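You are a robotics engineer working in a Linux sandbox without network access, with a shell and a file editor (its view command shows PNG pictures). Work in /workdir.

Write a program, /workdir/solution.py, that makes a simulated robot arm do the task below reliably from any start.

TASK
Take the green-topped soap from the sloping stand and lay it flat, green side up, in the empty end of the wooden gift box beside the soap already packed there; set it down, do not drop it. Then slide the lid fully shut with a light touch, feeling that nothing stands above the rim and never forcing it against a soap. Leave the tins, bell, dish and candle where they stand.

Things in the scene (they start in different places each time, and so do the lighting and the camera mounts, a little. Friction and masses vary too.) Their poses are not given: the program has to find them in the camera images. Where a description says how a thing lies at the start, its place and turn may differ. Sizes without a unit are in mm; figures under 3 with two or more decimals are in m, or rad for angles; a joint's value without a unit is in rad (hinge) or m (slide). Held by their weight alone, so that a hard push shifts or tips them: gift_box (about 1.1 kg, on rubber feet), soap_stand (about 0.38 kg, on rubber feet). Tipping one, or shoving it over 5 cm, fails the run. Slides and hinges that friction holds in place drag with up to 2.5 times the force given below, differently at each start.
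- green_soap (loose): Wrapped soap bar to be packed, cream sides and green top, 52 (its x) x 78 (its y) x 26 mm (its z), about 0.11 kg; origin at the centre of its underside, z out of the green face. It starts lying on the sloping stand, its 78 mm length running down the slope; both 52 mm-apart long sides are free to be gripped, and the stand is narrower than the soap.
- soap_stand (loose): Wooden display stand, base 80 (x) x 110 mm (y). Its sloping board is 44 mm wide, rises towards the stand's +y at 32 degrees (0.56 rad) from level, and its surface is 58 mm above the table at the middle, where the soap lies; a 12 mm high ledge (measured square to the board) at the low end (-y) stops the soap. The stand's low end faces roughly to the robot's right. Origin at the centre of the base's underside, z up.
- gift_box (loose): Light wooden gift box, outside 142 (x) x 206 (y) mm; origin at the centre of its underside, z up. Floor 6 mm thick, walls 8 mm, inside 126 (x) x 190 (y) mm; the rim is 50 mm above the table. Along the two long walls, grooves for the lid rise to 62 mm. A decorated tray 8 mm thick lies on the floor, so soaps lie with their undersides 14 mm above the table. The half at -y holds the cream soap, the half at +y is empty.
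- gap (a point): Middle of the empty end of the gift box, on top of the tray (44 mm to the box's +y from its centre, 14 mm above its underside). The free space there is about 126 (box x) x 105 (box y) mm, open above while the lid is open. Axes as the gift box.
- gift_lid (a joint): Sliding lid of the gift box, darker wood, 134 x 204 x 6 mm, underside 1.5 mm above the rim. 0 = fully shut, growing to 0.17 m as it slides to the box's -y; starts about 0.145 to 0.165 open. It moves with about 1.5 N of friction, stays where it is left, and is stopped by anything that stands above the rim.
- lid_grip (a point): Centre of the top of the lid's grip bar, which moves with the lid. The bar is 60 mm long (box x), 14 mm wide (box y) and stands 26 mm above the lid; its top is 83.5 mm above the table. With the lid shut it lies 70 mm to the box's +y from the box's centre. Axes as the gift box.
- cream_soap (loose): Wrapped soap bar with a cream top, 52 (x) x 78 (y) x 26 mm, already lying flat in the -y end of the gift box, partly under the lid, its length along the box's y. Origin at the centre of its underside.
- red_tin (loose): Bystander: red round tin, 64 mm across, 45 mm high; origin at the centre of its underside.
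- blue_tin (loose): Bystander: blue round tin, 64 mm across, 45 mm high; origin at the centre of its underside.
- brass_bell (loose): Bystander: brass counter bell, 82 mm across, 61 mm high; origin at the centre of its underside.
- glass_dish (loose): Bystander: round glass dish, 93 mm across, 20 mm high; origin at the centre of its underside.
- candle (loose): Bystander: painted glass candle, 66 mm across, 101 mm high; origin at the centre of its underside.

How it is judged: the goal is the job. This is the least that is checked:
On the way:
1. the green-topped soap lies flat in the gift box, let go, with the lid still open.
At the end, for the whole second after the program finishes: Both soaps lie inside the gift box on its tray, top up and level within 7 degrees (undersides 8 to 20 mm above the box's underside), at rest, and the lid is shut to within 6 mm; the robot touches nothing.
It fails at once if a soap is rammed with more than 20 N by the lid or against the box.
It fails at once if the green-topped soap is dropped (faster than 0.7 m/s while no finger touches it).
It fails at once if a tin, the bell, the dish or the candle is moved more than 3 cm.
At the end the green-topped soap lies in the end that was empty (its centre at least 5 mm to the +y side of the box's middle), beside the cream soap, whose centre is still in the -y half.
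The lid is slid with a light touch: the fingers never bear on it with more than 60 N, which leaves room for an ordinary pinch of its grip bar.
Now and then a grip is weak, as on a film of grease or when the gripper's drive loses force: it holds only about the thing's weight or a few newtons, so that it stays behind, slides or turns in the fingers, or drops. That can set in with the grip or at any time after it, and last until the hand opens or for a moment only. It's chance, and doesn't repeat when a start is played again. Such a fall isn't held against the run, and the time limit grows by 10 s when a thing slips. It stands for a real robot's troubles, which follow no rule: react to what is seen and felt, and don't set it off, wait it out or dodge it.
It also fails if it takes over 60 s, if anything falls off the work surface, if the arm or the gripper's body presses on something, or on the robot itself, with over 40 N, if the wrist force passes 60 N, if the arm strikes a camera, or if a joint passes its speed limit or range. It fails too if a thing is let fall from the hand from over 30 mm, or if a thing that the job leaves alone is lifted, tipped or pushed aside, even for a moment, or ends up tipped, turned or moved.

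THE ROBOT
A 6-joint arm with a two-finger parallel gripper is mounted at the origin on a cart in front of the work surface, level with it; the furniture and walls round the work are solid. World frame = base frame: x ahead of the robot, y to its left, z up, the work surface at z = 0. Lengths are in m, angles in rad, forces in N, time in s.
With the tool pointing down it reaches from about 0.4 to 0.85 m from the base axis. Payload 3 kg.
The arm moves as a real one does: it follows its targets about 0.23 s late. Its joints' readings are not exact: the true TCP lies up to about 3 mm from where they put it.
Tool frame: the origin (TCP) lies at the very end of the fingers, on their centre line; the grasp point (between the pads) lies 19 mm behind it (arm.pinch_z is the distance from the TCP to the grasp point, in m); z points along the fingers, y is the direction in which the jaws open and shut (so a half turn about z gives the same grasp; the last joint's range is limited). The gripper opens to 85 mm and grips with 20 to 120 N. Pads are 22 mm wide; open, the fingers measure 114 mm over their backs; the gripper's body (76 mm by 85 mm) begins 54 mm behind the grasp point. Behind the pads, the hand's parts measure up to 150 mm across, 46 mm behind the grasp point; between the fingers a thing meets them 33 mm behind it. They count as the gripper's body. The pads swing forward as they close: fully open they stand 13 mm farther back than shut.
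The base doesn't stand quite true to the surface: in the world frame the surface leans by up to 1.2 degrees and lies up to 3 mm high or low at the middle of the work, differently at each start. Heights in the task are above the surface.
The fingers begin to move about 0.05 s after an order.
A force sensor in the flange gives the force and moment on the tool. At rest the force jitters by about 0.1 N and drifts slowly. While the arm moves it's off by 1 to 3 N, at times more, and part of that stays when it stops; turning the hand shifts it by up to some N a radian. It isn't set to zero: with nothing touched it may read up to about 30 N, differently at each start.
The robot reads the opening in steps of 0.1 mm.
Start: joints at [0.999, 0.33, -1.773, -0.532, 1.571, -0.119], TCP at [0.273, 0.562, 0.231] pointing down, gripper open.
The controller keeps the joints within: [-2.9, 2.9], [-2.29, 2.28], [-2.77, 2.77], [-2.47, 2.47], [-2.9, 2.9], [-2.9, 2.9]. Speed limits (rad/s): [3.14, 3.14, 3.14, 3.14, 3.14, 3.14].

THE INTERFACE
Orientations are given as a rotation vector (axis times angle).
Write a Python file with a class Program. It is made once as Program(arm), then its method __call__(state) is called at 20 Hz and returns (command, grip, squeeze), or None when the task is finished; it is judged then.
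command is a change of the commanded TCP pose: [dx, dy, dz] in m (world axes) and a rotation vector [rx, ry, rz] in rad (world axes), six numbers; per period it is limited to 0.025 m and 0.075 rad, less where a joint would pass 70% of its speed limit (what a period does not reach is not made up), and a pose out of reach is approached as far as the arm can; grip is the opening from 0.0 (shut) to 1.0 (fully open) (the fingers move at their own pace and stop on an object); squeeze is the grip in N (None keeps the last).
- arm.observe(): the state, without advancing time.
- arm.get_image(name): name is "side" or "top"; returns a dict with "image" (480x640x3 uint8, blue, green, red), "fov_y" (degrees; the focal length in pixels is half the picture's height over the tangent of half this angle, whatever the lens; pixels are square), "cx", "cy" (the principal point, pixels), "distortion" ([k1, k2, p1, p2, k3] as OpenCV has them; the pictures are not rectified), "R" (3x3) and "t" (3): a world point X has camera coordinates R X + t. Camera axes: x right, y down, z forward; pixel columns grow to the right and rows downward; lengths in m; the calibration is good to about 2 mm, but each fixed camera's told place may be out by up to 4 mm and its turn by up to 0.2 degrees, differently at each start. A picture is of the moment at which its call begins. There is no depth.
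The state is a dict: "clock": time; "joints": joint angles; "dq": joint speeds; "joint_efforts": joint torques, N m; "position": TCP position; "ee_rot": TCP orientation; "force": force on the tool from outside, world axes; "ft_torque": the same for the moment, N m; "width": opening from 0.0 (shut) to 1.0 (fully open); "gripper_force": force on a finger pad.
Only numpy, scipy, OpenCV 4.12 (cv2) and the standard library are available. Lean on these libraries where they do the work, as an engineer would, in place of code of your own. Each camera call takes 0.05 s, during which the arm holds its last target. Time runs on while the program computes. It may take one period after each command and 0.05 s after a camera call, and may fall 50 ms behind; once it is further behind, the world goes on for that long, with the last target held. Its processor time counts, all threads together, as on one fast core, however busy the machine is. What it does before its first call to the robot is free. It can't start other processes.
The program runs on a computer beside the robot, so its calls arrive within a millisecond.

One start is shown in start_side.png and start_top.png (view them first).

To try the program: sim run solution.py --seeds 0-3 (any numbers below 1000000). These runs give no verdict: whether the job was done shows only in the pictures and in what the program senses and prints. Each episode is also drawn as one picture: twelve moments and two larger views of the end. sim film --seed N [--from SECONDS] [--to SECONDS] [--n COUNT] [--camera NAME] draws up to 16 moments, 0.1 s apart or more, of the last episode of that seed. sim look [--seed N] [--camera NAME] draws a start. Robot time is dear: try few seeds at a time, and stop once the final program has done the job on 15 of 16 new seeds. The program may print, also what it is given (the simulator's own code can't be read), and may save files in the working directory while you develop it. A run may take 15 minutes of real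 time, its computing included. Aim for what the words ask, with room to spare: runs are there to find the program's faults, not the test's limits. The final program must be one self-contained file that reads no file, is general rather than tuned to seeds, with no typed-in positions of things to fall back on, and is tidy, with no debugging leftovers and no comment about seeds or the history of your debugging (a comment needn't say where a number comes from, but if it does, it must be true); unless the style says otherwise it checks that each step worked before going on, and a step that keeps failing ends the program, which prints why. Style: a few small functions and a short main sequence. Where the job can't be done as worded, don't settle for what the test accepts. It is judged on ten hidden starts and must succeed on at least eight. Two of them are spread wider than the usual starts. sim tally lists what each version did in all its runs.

View /workdir/start_side.png

View /workdir/start_top.png

```bash
cd /workdir; ls -la; sim --help; sim run --help; sim look --help; sim film --help; nproc; python3 -V
```

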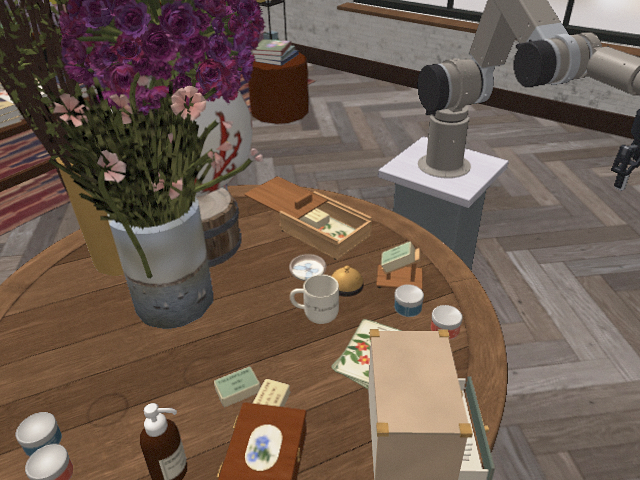

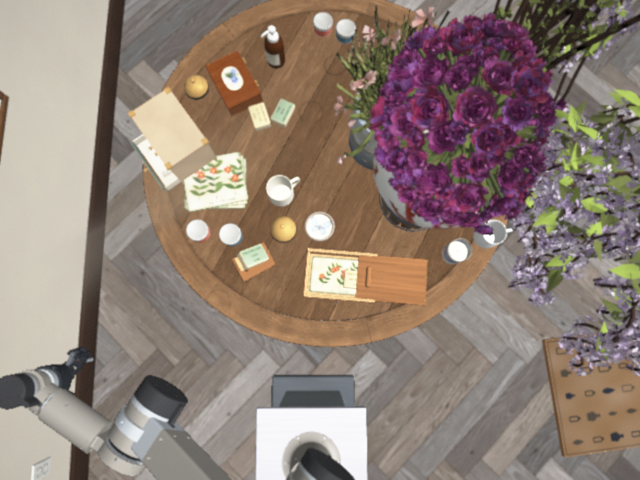

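```text
total 1020
drwxr-xr-x  3 agent agent   4096 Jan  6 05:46 .
drwxr-xr-x 23 root  root    4096 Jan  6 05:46 ..
drwxr-xr-x  2 agent agent   4096 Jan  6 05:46 pics
-rw-r--r--  1 agent agent 552449 Jan  1  1970 start_side.png
-rw-r--r--  1 agent agent 477132 Jan  1  1970 start_top.png
usage: sim [-h] {run,look,film,tally} ...

positional arguments:
  {run,look,film,tally}

options:
  -h, --help            show this help message and exit
usage: sim run [-h] [--seeds SEEDS] [--film] program

positional arguments:
  program

options:
  -h, --help     show this help message and exit
  --seeds SEEDS
  --film
usage: sim look [-h] [--seed SEED] [--camera CAMERA]

options:
  -h, --help       show this help message and exit
  --seed SEED
  --camera CAMERA
usage: sim film [-h] [--seed SEED] [--from START] [--to STOP] [--n N]
                [--camera CAMERA]

options:
  -h, --help       show this help message and exit
  --seed SEED
  --from START
  --to STOP
  --n N
  --camera CAMERA
4
Python 3.13.15
```

```bash
cd /workdir; mkdir -p data; cat > grab.py <<'E'
import numpy as np, pickle, time, os
class Program:
    def __init__(s, arm):
        s.arm=arm
    def __call__(s, st):
        d={'st':st}
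        for n in ('top','side'):
            d[n]=s.arm.get_image(n)
            d[n+'2']=s.arm.get_image(n)
        k=len(os.listdir('/workdir/data'))
        pickle.dump(d,open('/workdir/data/g%d.pkl'%time.time_ns(),'wb'))
        print(st, s.arm.pinch_z, [a for a in dir(s.arm) if a[0]!='_'])
        for n in ('top','side'): print({k:v for k,v in d[n].items() if k!='image'})
        return None
E
time sim run grab.py --seeds 0-0; sim look --seed 1; ls pics data; sim tally
```

```text
seed 0: ran (1.5 s)
  peaks (forces smoothed over 0.04 s; joint_speed as a share of its limit): {'wrist_N': 0.02, 'joint_speed': 0.0}
  printed:
    {'clock': 0.0, 'joints': array([ 0.99908178,  0.33038211, -1.77326686, -0.53166934,  1.57080047,
           -0.11901681]), 'dq': array([ 1.45117184e-03, -7.47757346e-04, -2.40272236e-03, -1.57004817e-03,
           -2.07705029e-03,  3.39635478e-05]), 'joint_efforts': array([-1.64315048e-01, -4.96094693e+01,  2.79209291e+01, -5.64539536e+00,
           -5.82942612e-03,  5.32432512e-03]), 'position': array([0.27325998, 0.56183665, 0.23073712]), 'ee_rot': array([ 2.66289122e+00,  1.66597379e+00, -1.68416962e-03]), 'force': array([  4.31043309,   7.65366522, -12.77963766]), 'ft_torque': array([ 0.17674728, -0.24035851, -0.08288   ]), 'gripper_force': 0.0, 'width': 0.9998126463700234} 0.0187 ['PlanningError', 'get_image', 'observe', 'pinch_z']
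    {'fov_y': 55.32759618270759, 'cx': 319.5002813114559, 'cy': 244.60667614872827, 'distortion': array([-0.03986364,  0.        ,  0.        ,  0.        ,  0.        ]), 'R': array([[ 0.00401673, -0.99995471, -0.00862767],
           [-0.98462749, -0.00244827, -0.17465027],
           [ 0.17462124,  0.00919656, -0.98459273]]), 't': array([-0.00659846,  0.64341183,  1.28250816])}
    {'fov_y': 46.63799315934617, 'cx': 319.13897305821655, 'cy': 235.26072503279906, 'distortion': array([0.04196303, 0.        , 0.        , 0.        , 0.        ]), 'R': array([[-0.61613614,  0.78763611, -0.00236699],
           [ 0.45873395,  0.35640306, -0.81396561],
           [-0.64026511, -0.50259945, -0.58090824]]), 't': array([ 0.40984434, -0.20276241,  1.82194281])}
1 run
picture: /workdir/pics/look_1.png
data:
g1799214446729908138.pkl

pics:
look_1.png
version 1, grab.py: 1 runs, on seeds 0; peak wrist force 0 N, highest fall 0 mm, largest shift of a thing to be left alone 0 mm
The program as it stands hasn't run.

real	0m12.690s
user	0m0.025s
sys	0m0.008s
```

View /workdir/pics/look_1.png

```bash
cd /workdir; sed -i 's/^        print(st.*//; s/^        for n in (.top.,.side.): print.*//' grab.py; time sim run grab.py --seeds 1-15 | tail -5; ls data pics; python3 -c "import cv2,scipy,matplotlib"
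```

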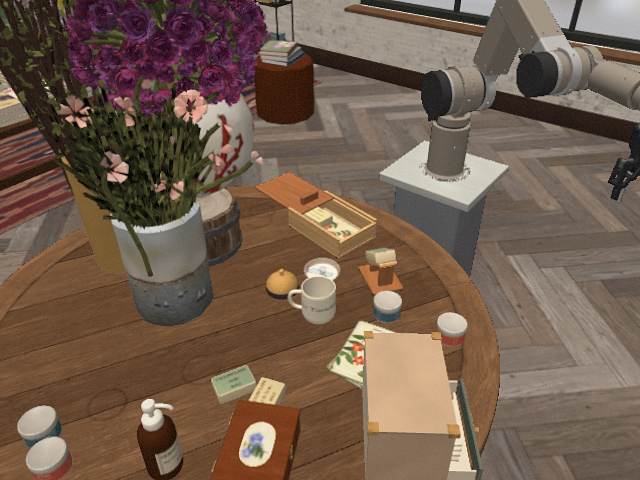

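```text
seed 14: ran (1.5 s)
  peaks (forces smoothed over 0.04 s; joint_speed as a share of its limit): {'wrist_N': 0.02, 'joint_speed': 0.0}
seed 15: ran (1.5 s)
  peaks (forces smoothed over 0.04 s; joint_speed as a share of its limit): {'wrist_N': 0.03, 'joint_speed': 0.0}
15 run
data:
g1799214446729908138.pkl
g1799214469484343272.pkl
g1799214470084424720.pkl
g1799214470301026159.pkl
g1799214471878595636.pkl
g1799214480796102087.pkl
g1799214480910175102.pkl
g1799214481825697930.pkl
g1799214484362708597.pkl
g1799214491944399994.pkl
g1799214492305706260.pkl
g1799214492429503066.pkl
g1799214495378818699.pkl
g1799214501643496489.pkl
g1799214502027656279.pkl
g1799214503462989672.pkl

pics:
look_1.png

real	0m44.185s
user	0m0.038s
sys	0m0.012s
Traceback (most recent call last):
  File "<string>", line 1, in <module>
    import cv2,scipy,matplotlib
ModuleNotFoundError: No module named 'matplotlib'
```

```bash
cd /workdir; cat > m.py <<'E'
import pickle,glob,cv2,numpy as np
D=[pickle.load(open(f,'rb')) for f in sorted(glob.glob('data/g*.pkl'))]
for n,(x0,y0,x1,y1) in (('top',(190,190,460,340)),('side',(220,155,490,305))):
    T=[cv2.resize(d[n]['image'][y0:y1,x0:x1],None,fx=1.8,fy=1.8,interpolation=cv2.INTER_CUBIC) for d in D]
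    cv2.imwrite(f'm_{n}.png',np.vstack([np.hstack(T[i:i+4]) for i in range(0,16,4)]))
d=D[0]
a=cv2.resize(d['top']['image'][225:325,220:440],None,fx=7,fy=7,interpolation=cv2.INTER_CUBIC)
b=cv2.resize(d['side']['image'][165:305,230:450],None,fx=7,fy=7,interpolation=cv2.INTER_CUBIC)
cv2.imwrite('z.png',np.vstack([a,b]))
for d in D:
    print([ (np.round(-d[n]['R'].T@d[n]['t'],3),round(d[n]['fov_y'],1), np.std(d[n]['image'].astype(float)-d[n+'2']['image']).round(2)) for n in ('top','side')])
E
python3 m.py
```

View /workdir/m_top.png

View /workdir/m_side.png

View /workdir/z.png

```text
[(array([ 0.41 , -0.017,  1.375]), 55.3, np.float64(1.42)), (array([1.512, 0.665, 0.894]), 46.6, np.float64(3.61))]
[(array([ 0.434, -0.011,  1.373]), 55.3, np.float64(1.47)), (array([1.544, 0.681, 0.891]), 46.6, np.float64(3.55))]
[(array([ 0.391, -0.039,  1.394]), 55.3, np.float64(1.47)), (array([1.531, 0.661, 0.914]), 46.6, np.float64(3.49))]
[(array([ 0.384, -0.028,  1.384]), 55.3, np.float64(1.45)), (array([1.493, 0.665, 0.917]), 46.6, np.float64(3.8))]
[(array([ 0.429, -0.009,  1.372]), 55.3, np.float64(1.5)), (array([1.53 , 0.685, 0.898]), 46.6, np.float64(3.36))]
[(array([ 0.386, -0.038,  1.397]), 55.3, np.float64(1.5)), (array([1.543, 0.656, 0.902]), 46.6, np.float64(3.8))]
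[(array([ 0.414, -0.037,  1.399]), 55.3, np.float64(1.49)), (array([1.528, 0.664, 0.9  ]), 46.6, np.float64(3.89))]
[(array([ 0.4  , -0.024,  1.364]), 55.3, np.float64(1.51)), (array([1.505, 0.64 , 0.897]), 46.6, np.float64(3.44))]
[(array([ 0.396, -0.004,  1.388]), 55.3, np.float64(1.49)), (array([1.546, 0.687, 0.891]), 46.6, np.float64(3.56))]
[(array([ 0.4  , -0.01 ,  1.397]), 55.3, np.float64(1.49)), (array([1.542, 0.661, 0.875]), 46.6, np.float64(3.32))]
[(array([ 0.418, -0.027,  1.404]), 55.3, np.float64(1.39)), (array([1.538, 0.687, 0.877]), 46.6, np.float64(3.34))]
[(array([ 0.378, -0.006,  1.362]), 55.3, np.float64(1.49)), (array([1.509, 0.678, 0.887]), 46.6, np.float64(3.39))]
[(array([ 0.375, -0.009,  1.396]), 55.3, np.float64(1.49)), (array([1.524, 0.669, 0.91 ]), 46.6, np.float64(3.85))]
[(array([ 0.374, -0.01 ,  1.364]), 55.3, np.float64(1.42)), (array([1.537, 0.696, 0.891]), 46.6, np.float64(3.73))]
[(array([ 0.428, -0.037,  1.377]), 55.3, np.float64(1.43)), (array([1.55 , 0.651, 0.88 ]), 46.6, np.float64(3.66))]
[(array([ 0.385, -0.051,  1.361]), 55.3, np.float64(1.43)), (array([1.543, 0.643, 0.911]), 46.6, np.float64(3.6))]
```

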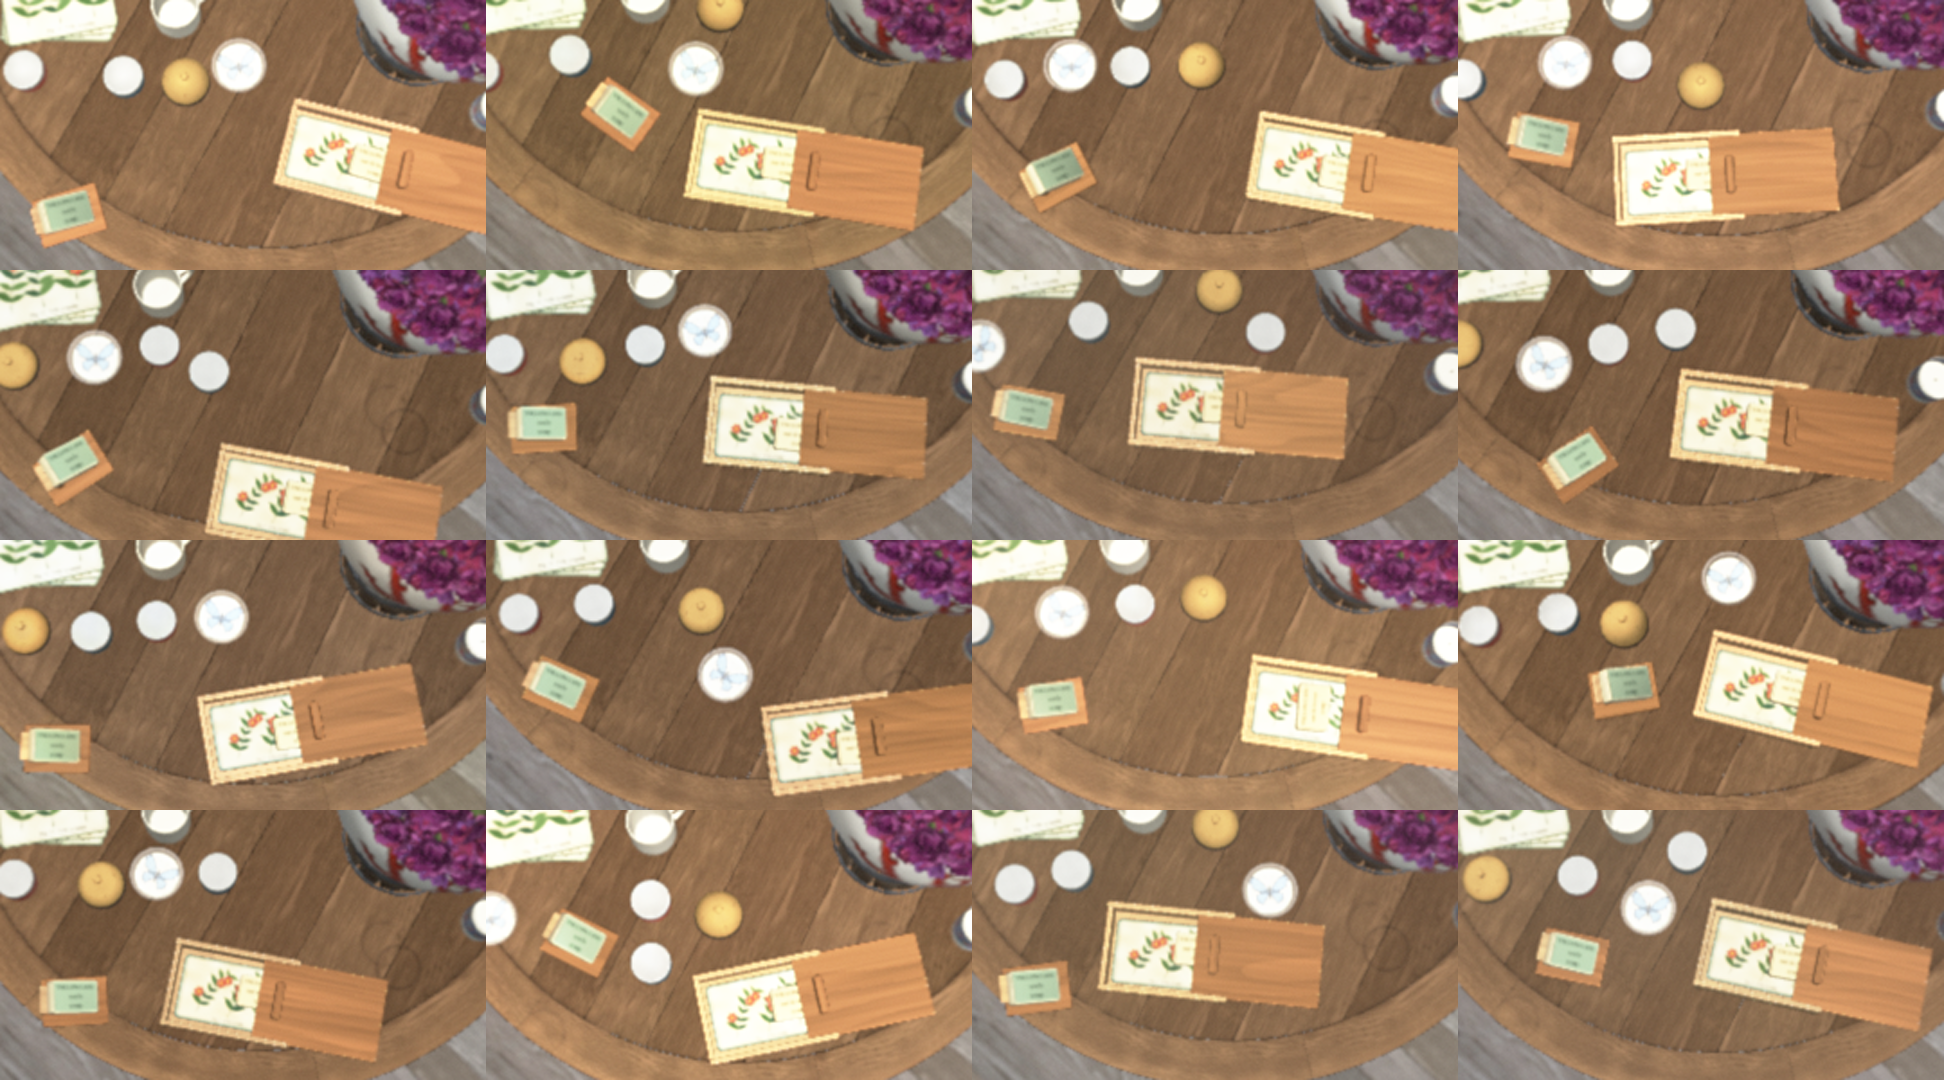

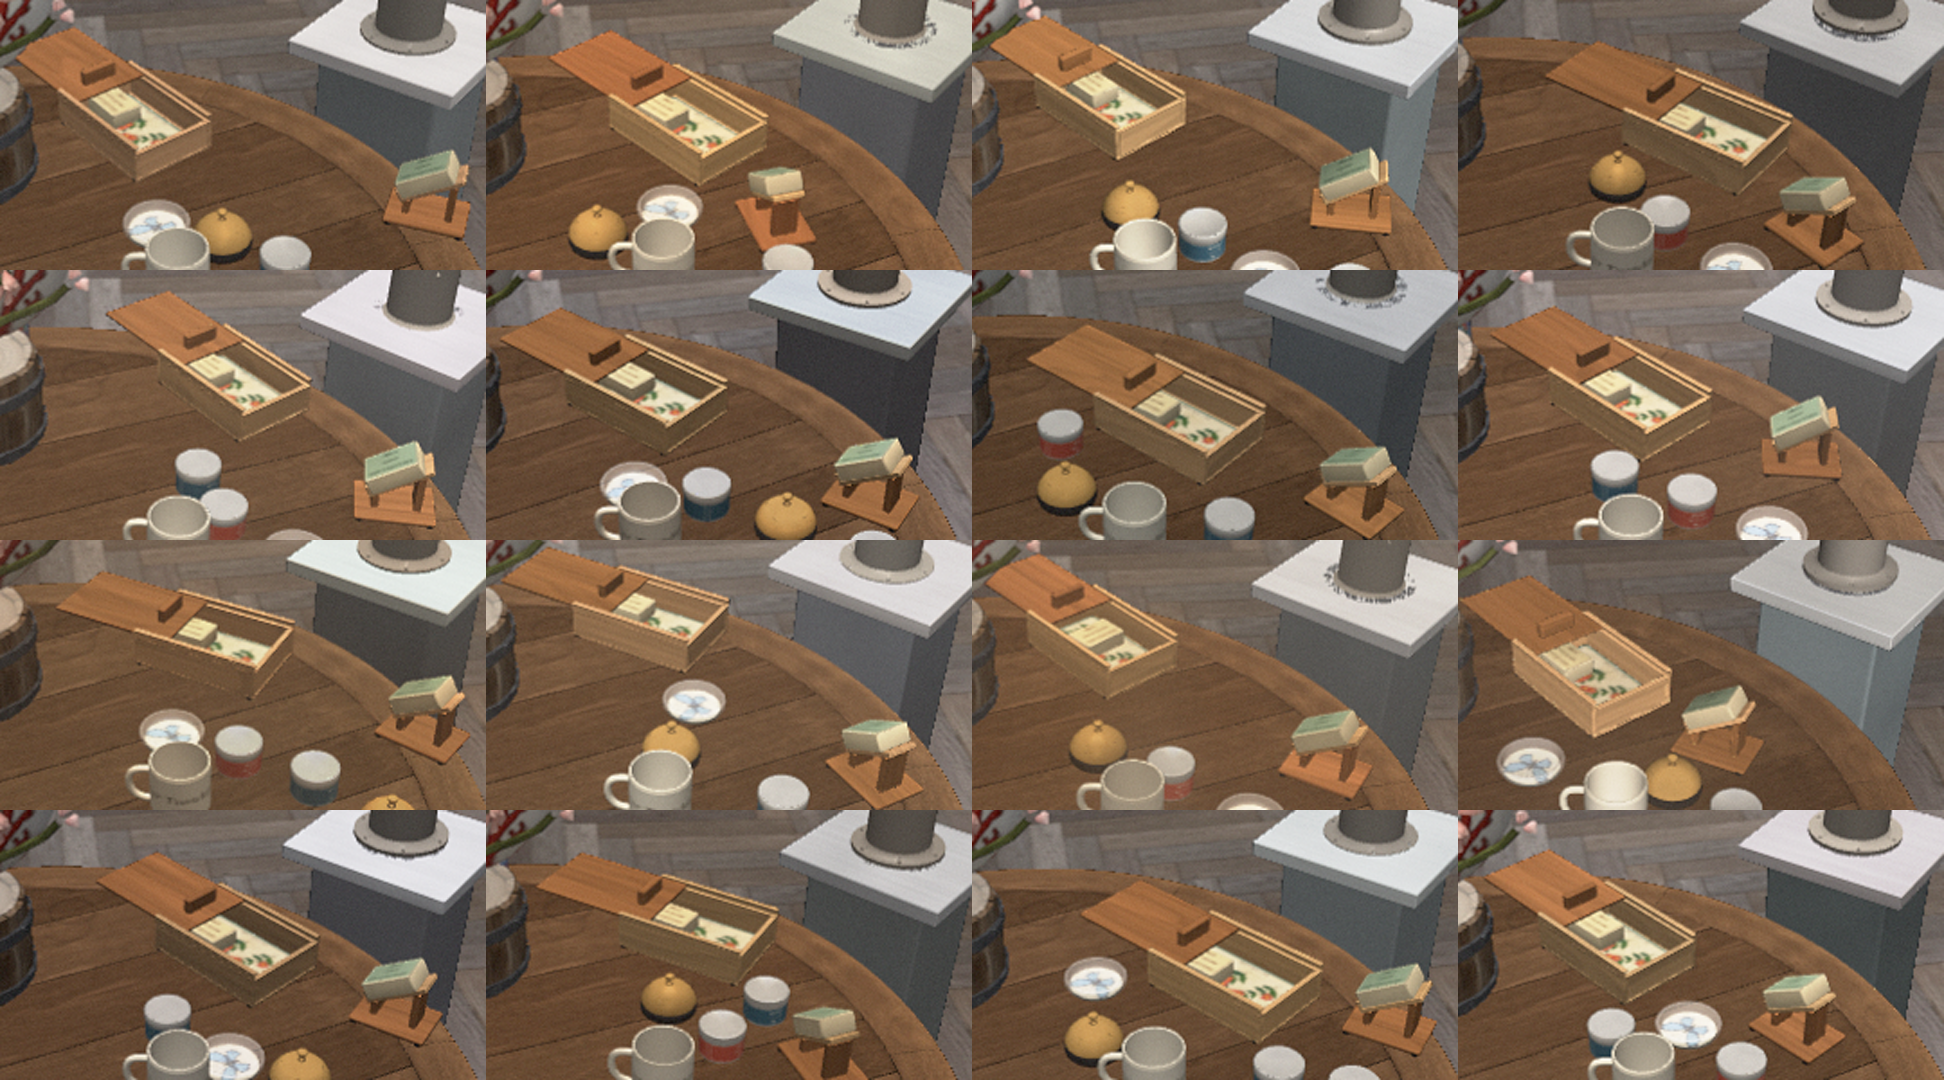

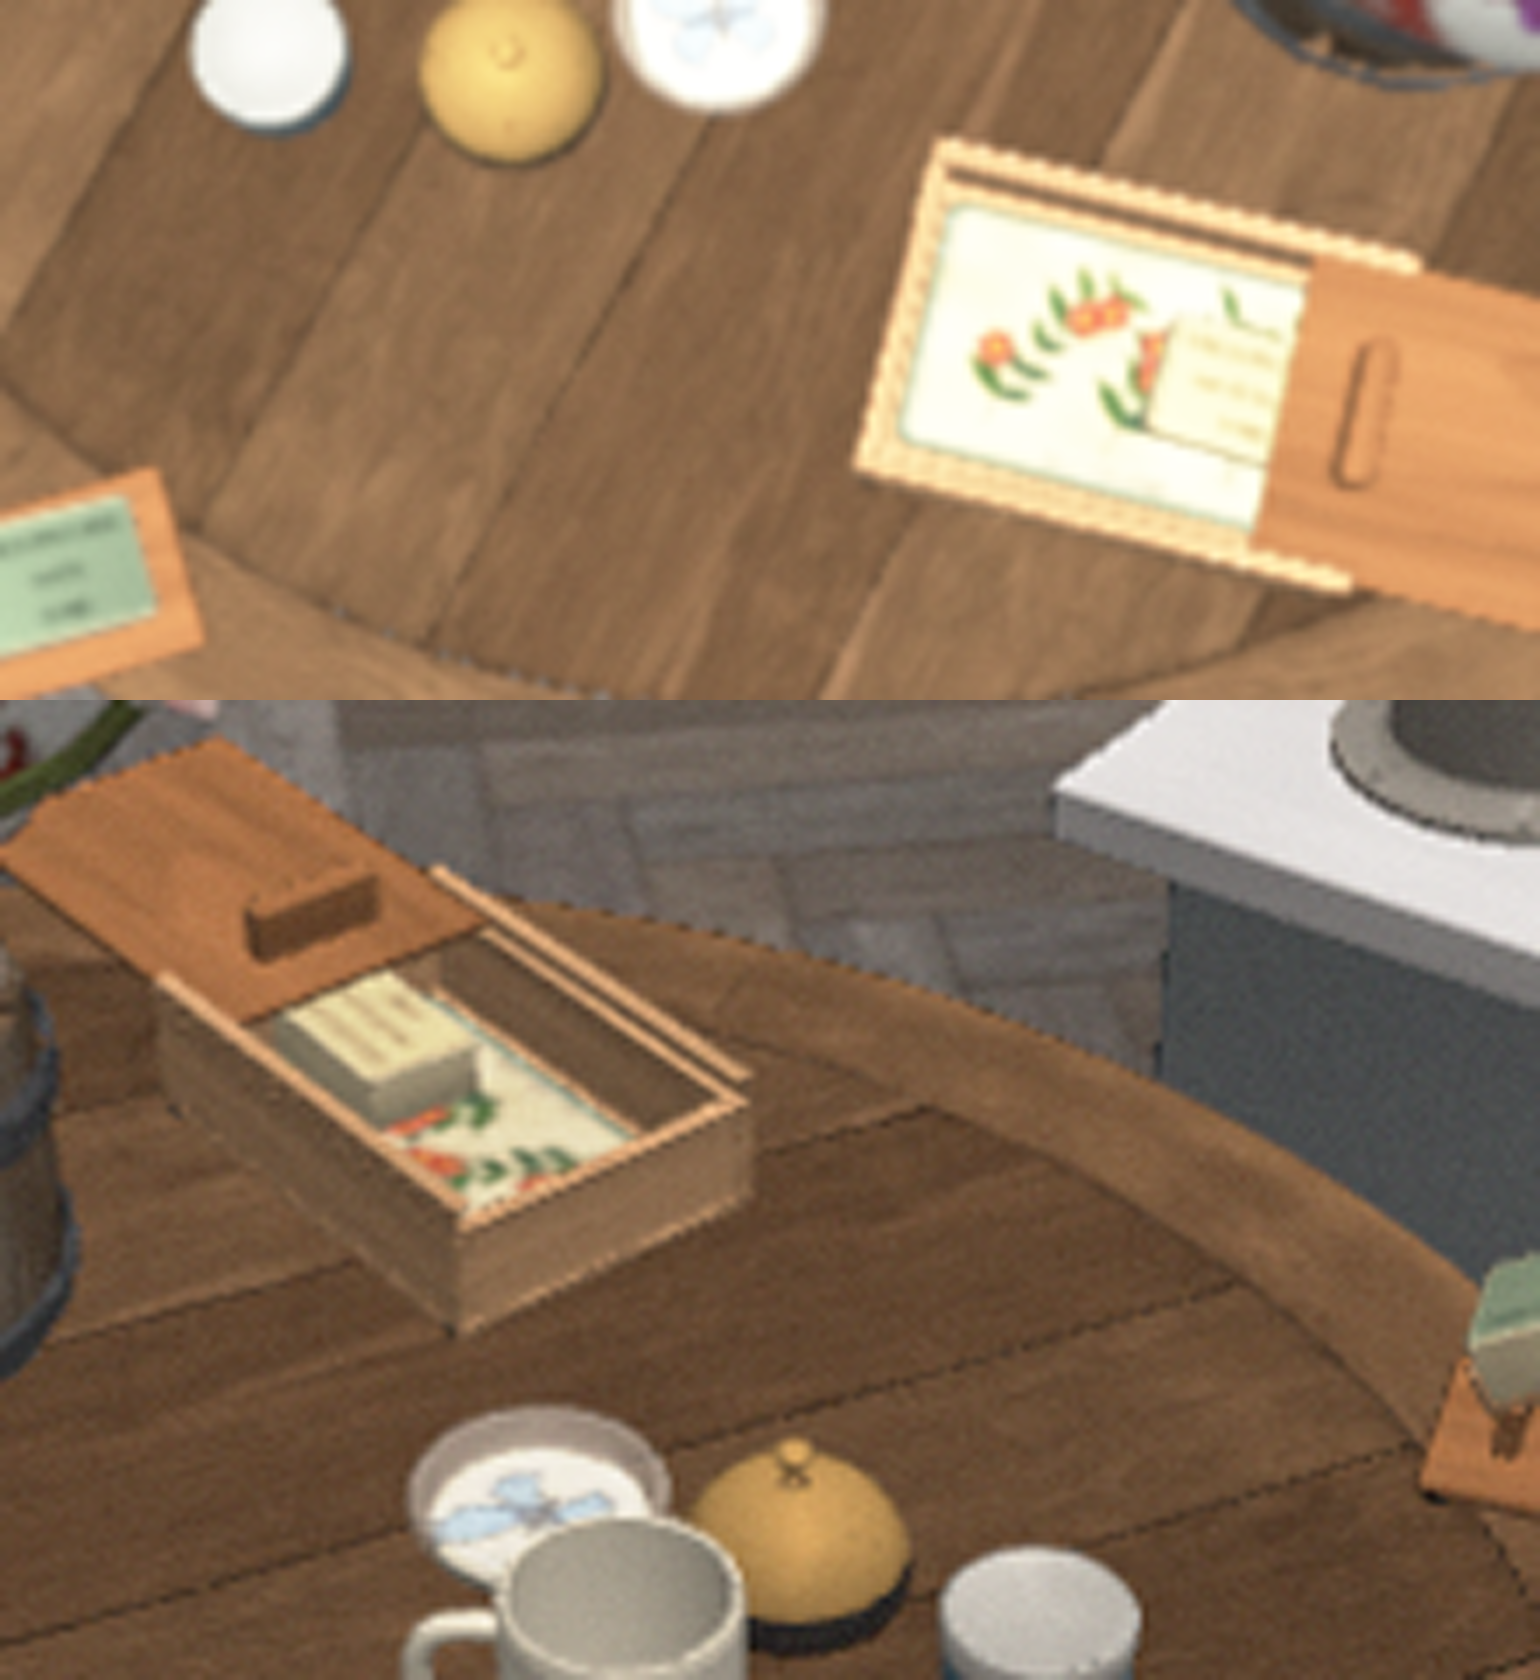

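```bash
cd /workdir; cat > m2.py <<'E'
import pickle,glob,cv2,numpy as np
D=[pickle.load(open(f,'rb')) for f in sorted(glob.glob('data/g*.pkl'))]
d=D[10]
a=cv2.resize(d['top']['image'][235:325,205:470],None,fx=6,fy=6,interpolation=cv2.INTER_CUBIC)
b=cv2.resize(d['side']['image'][160:305,210:475],None,fx=6,fy=6,interpolation=cv2.INTER_CUBIC)
cv2.imwrite('z.png',np.vstack([a,b]))
E
python3 m2.py
```

View /workdir/z.png

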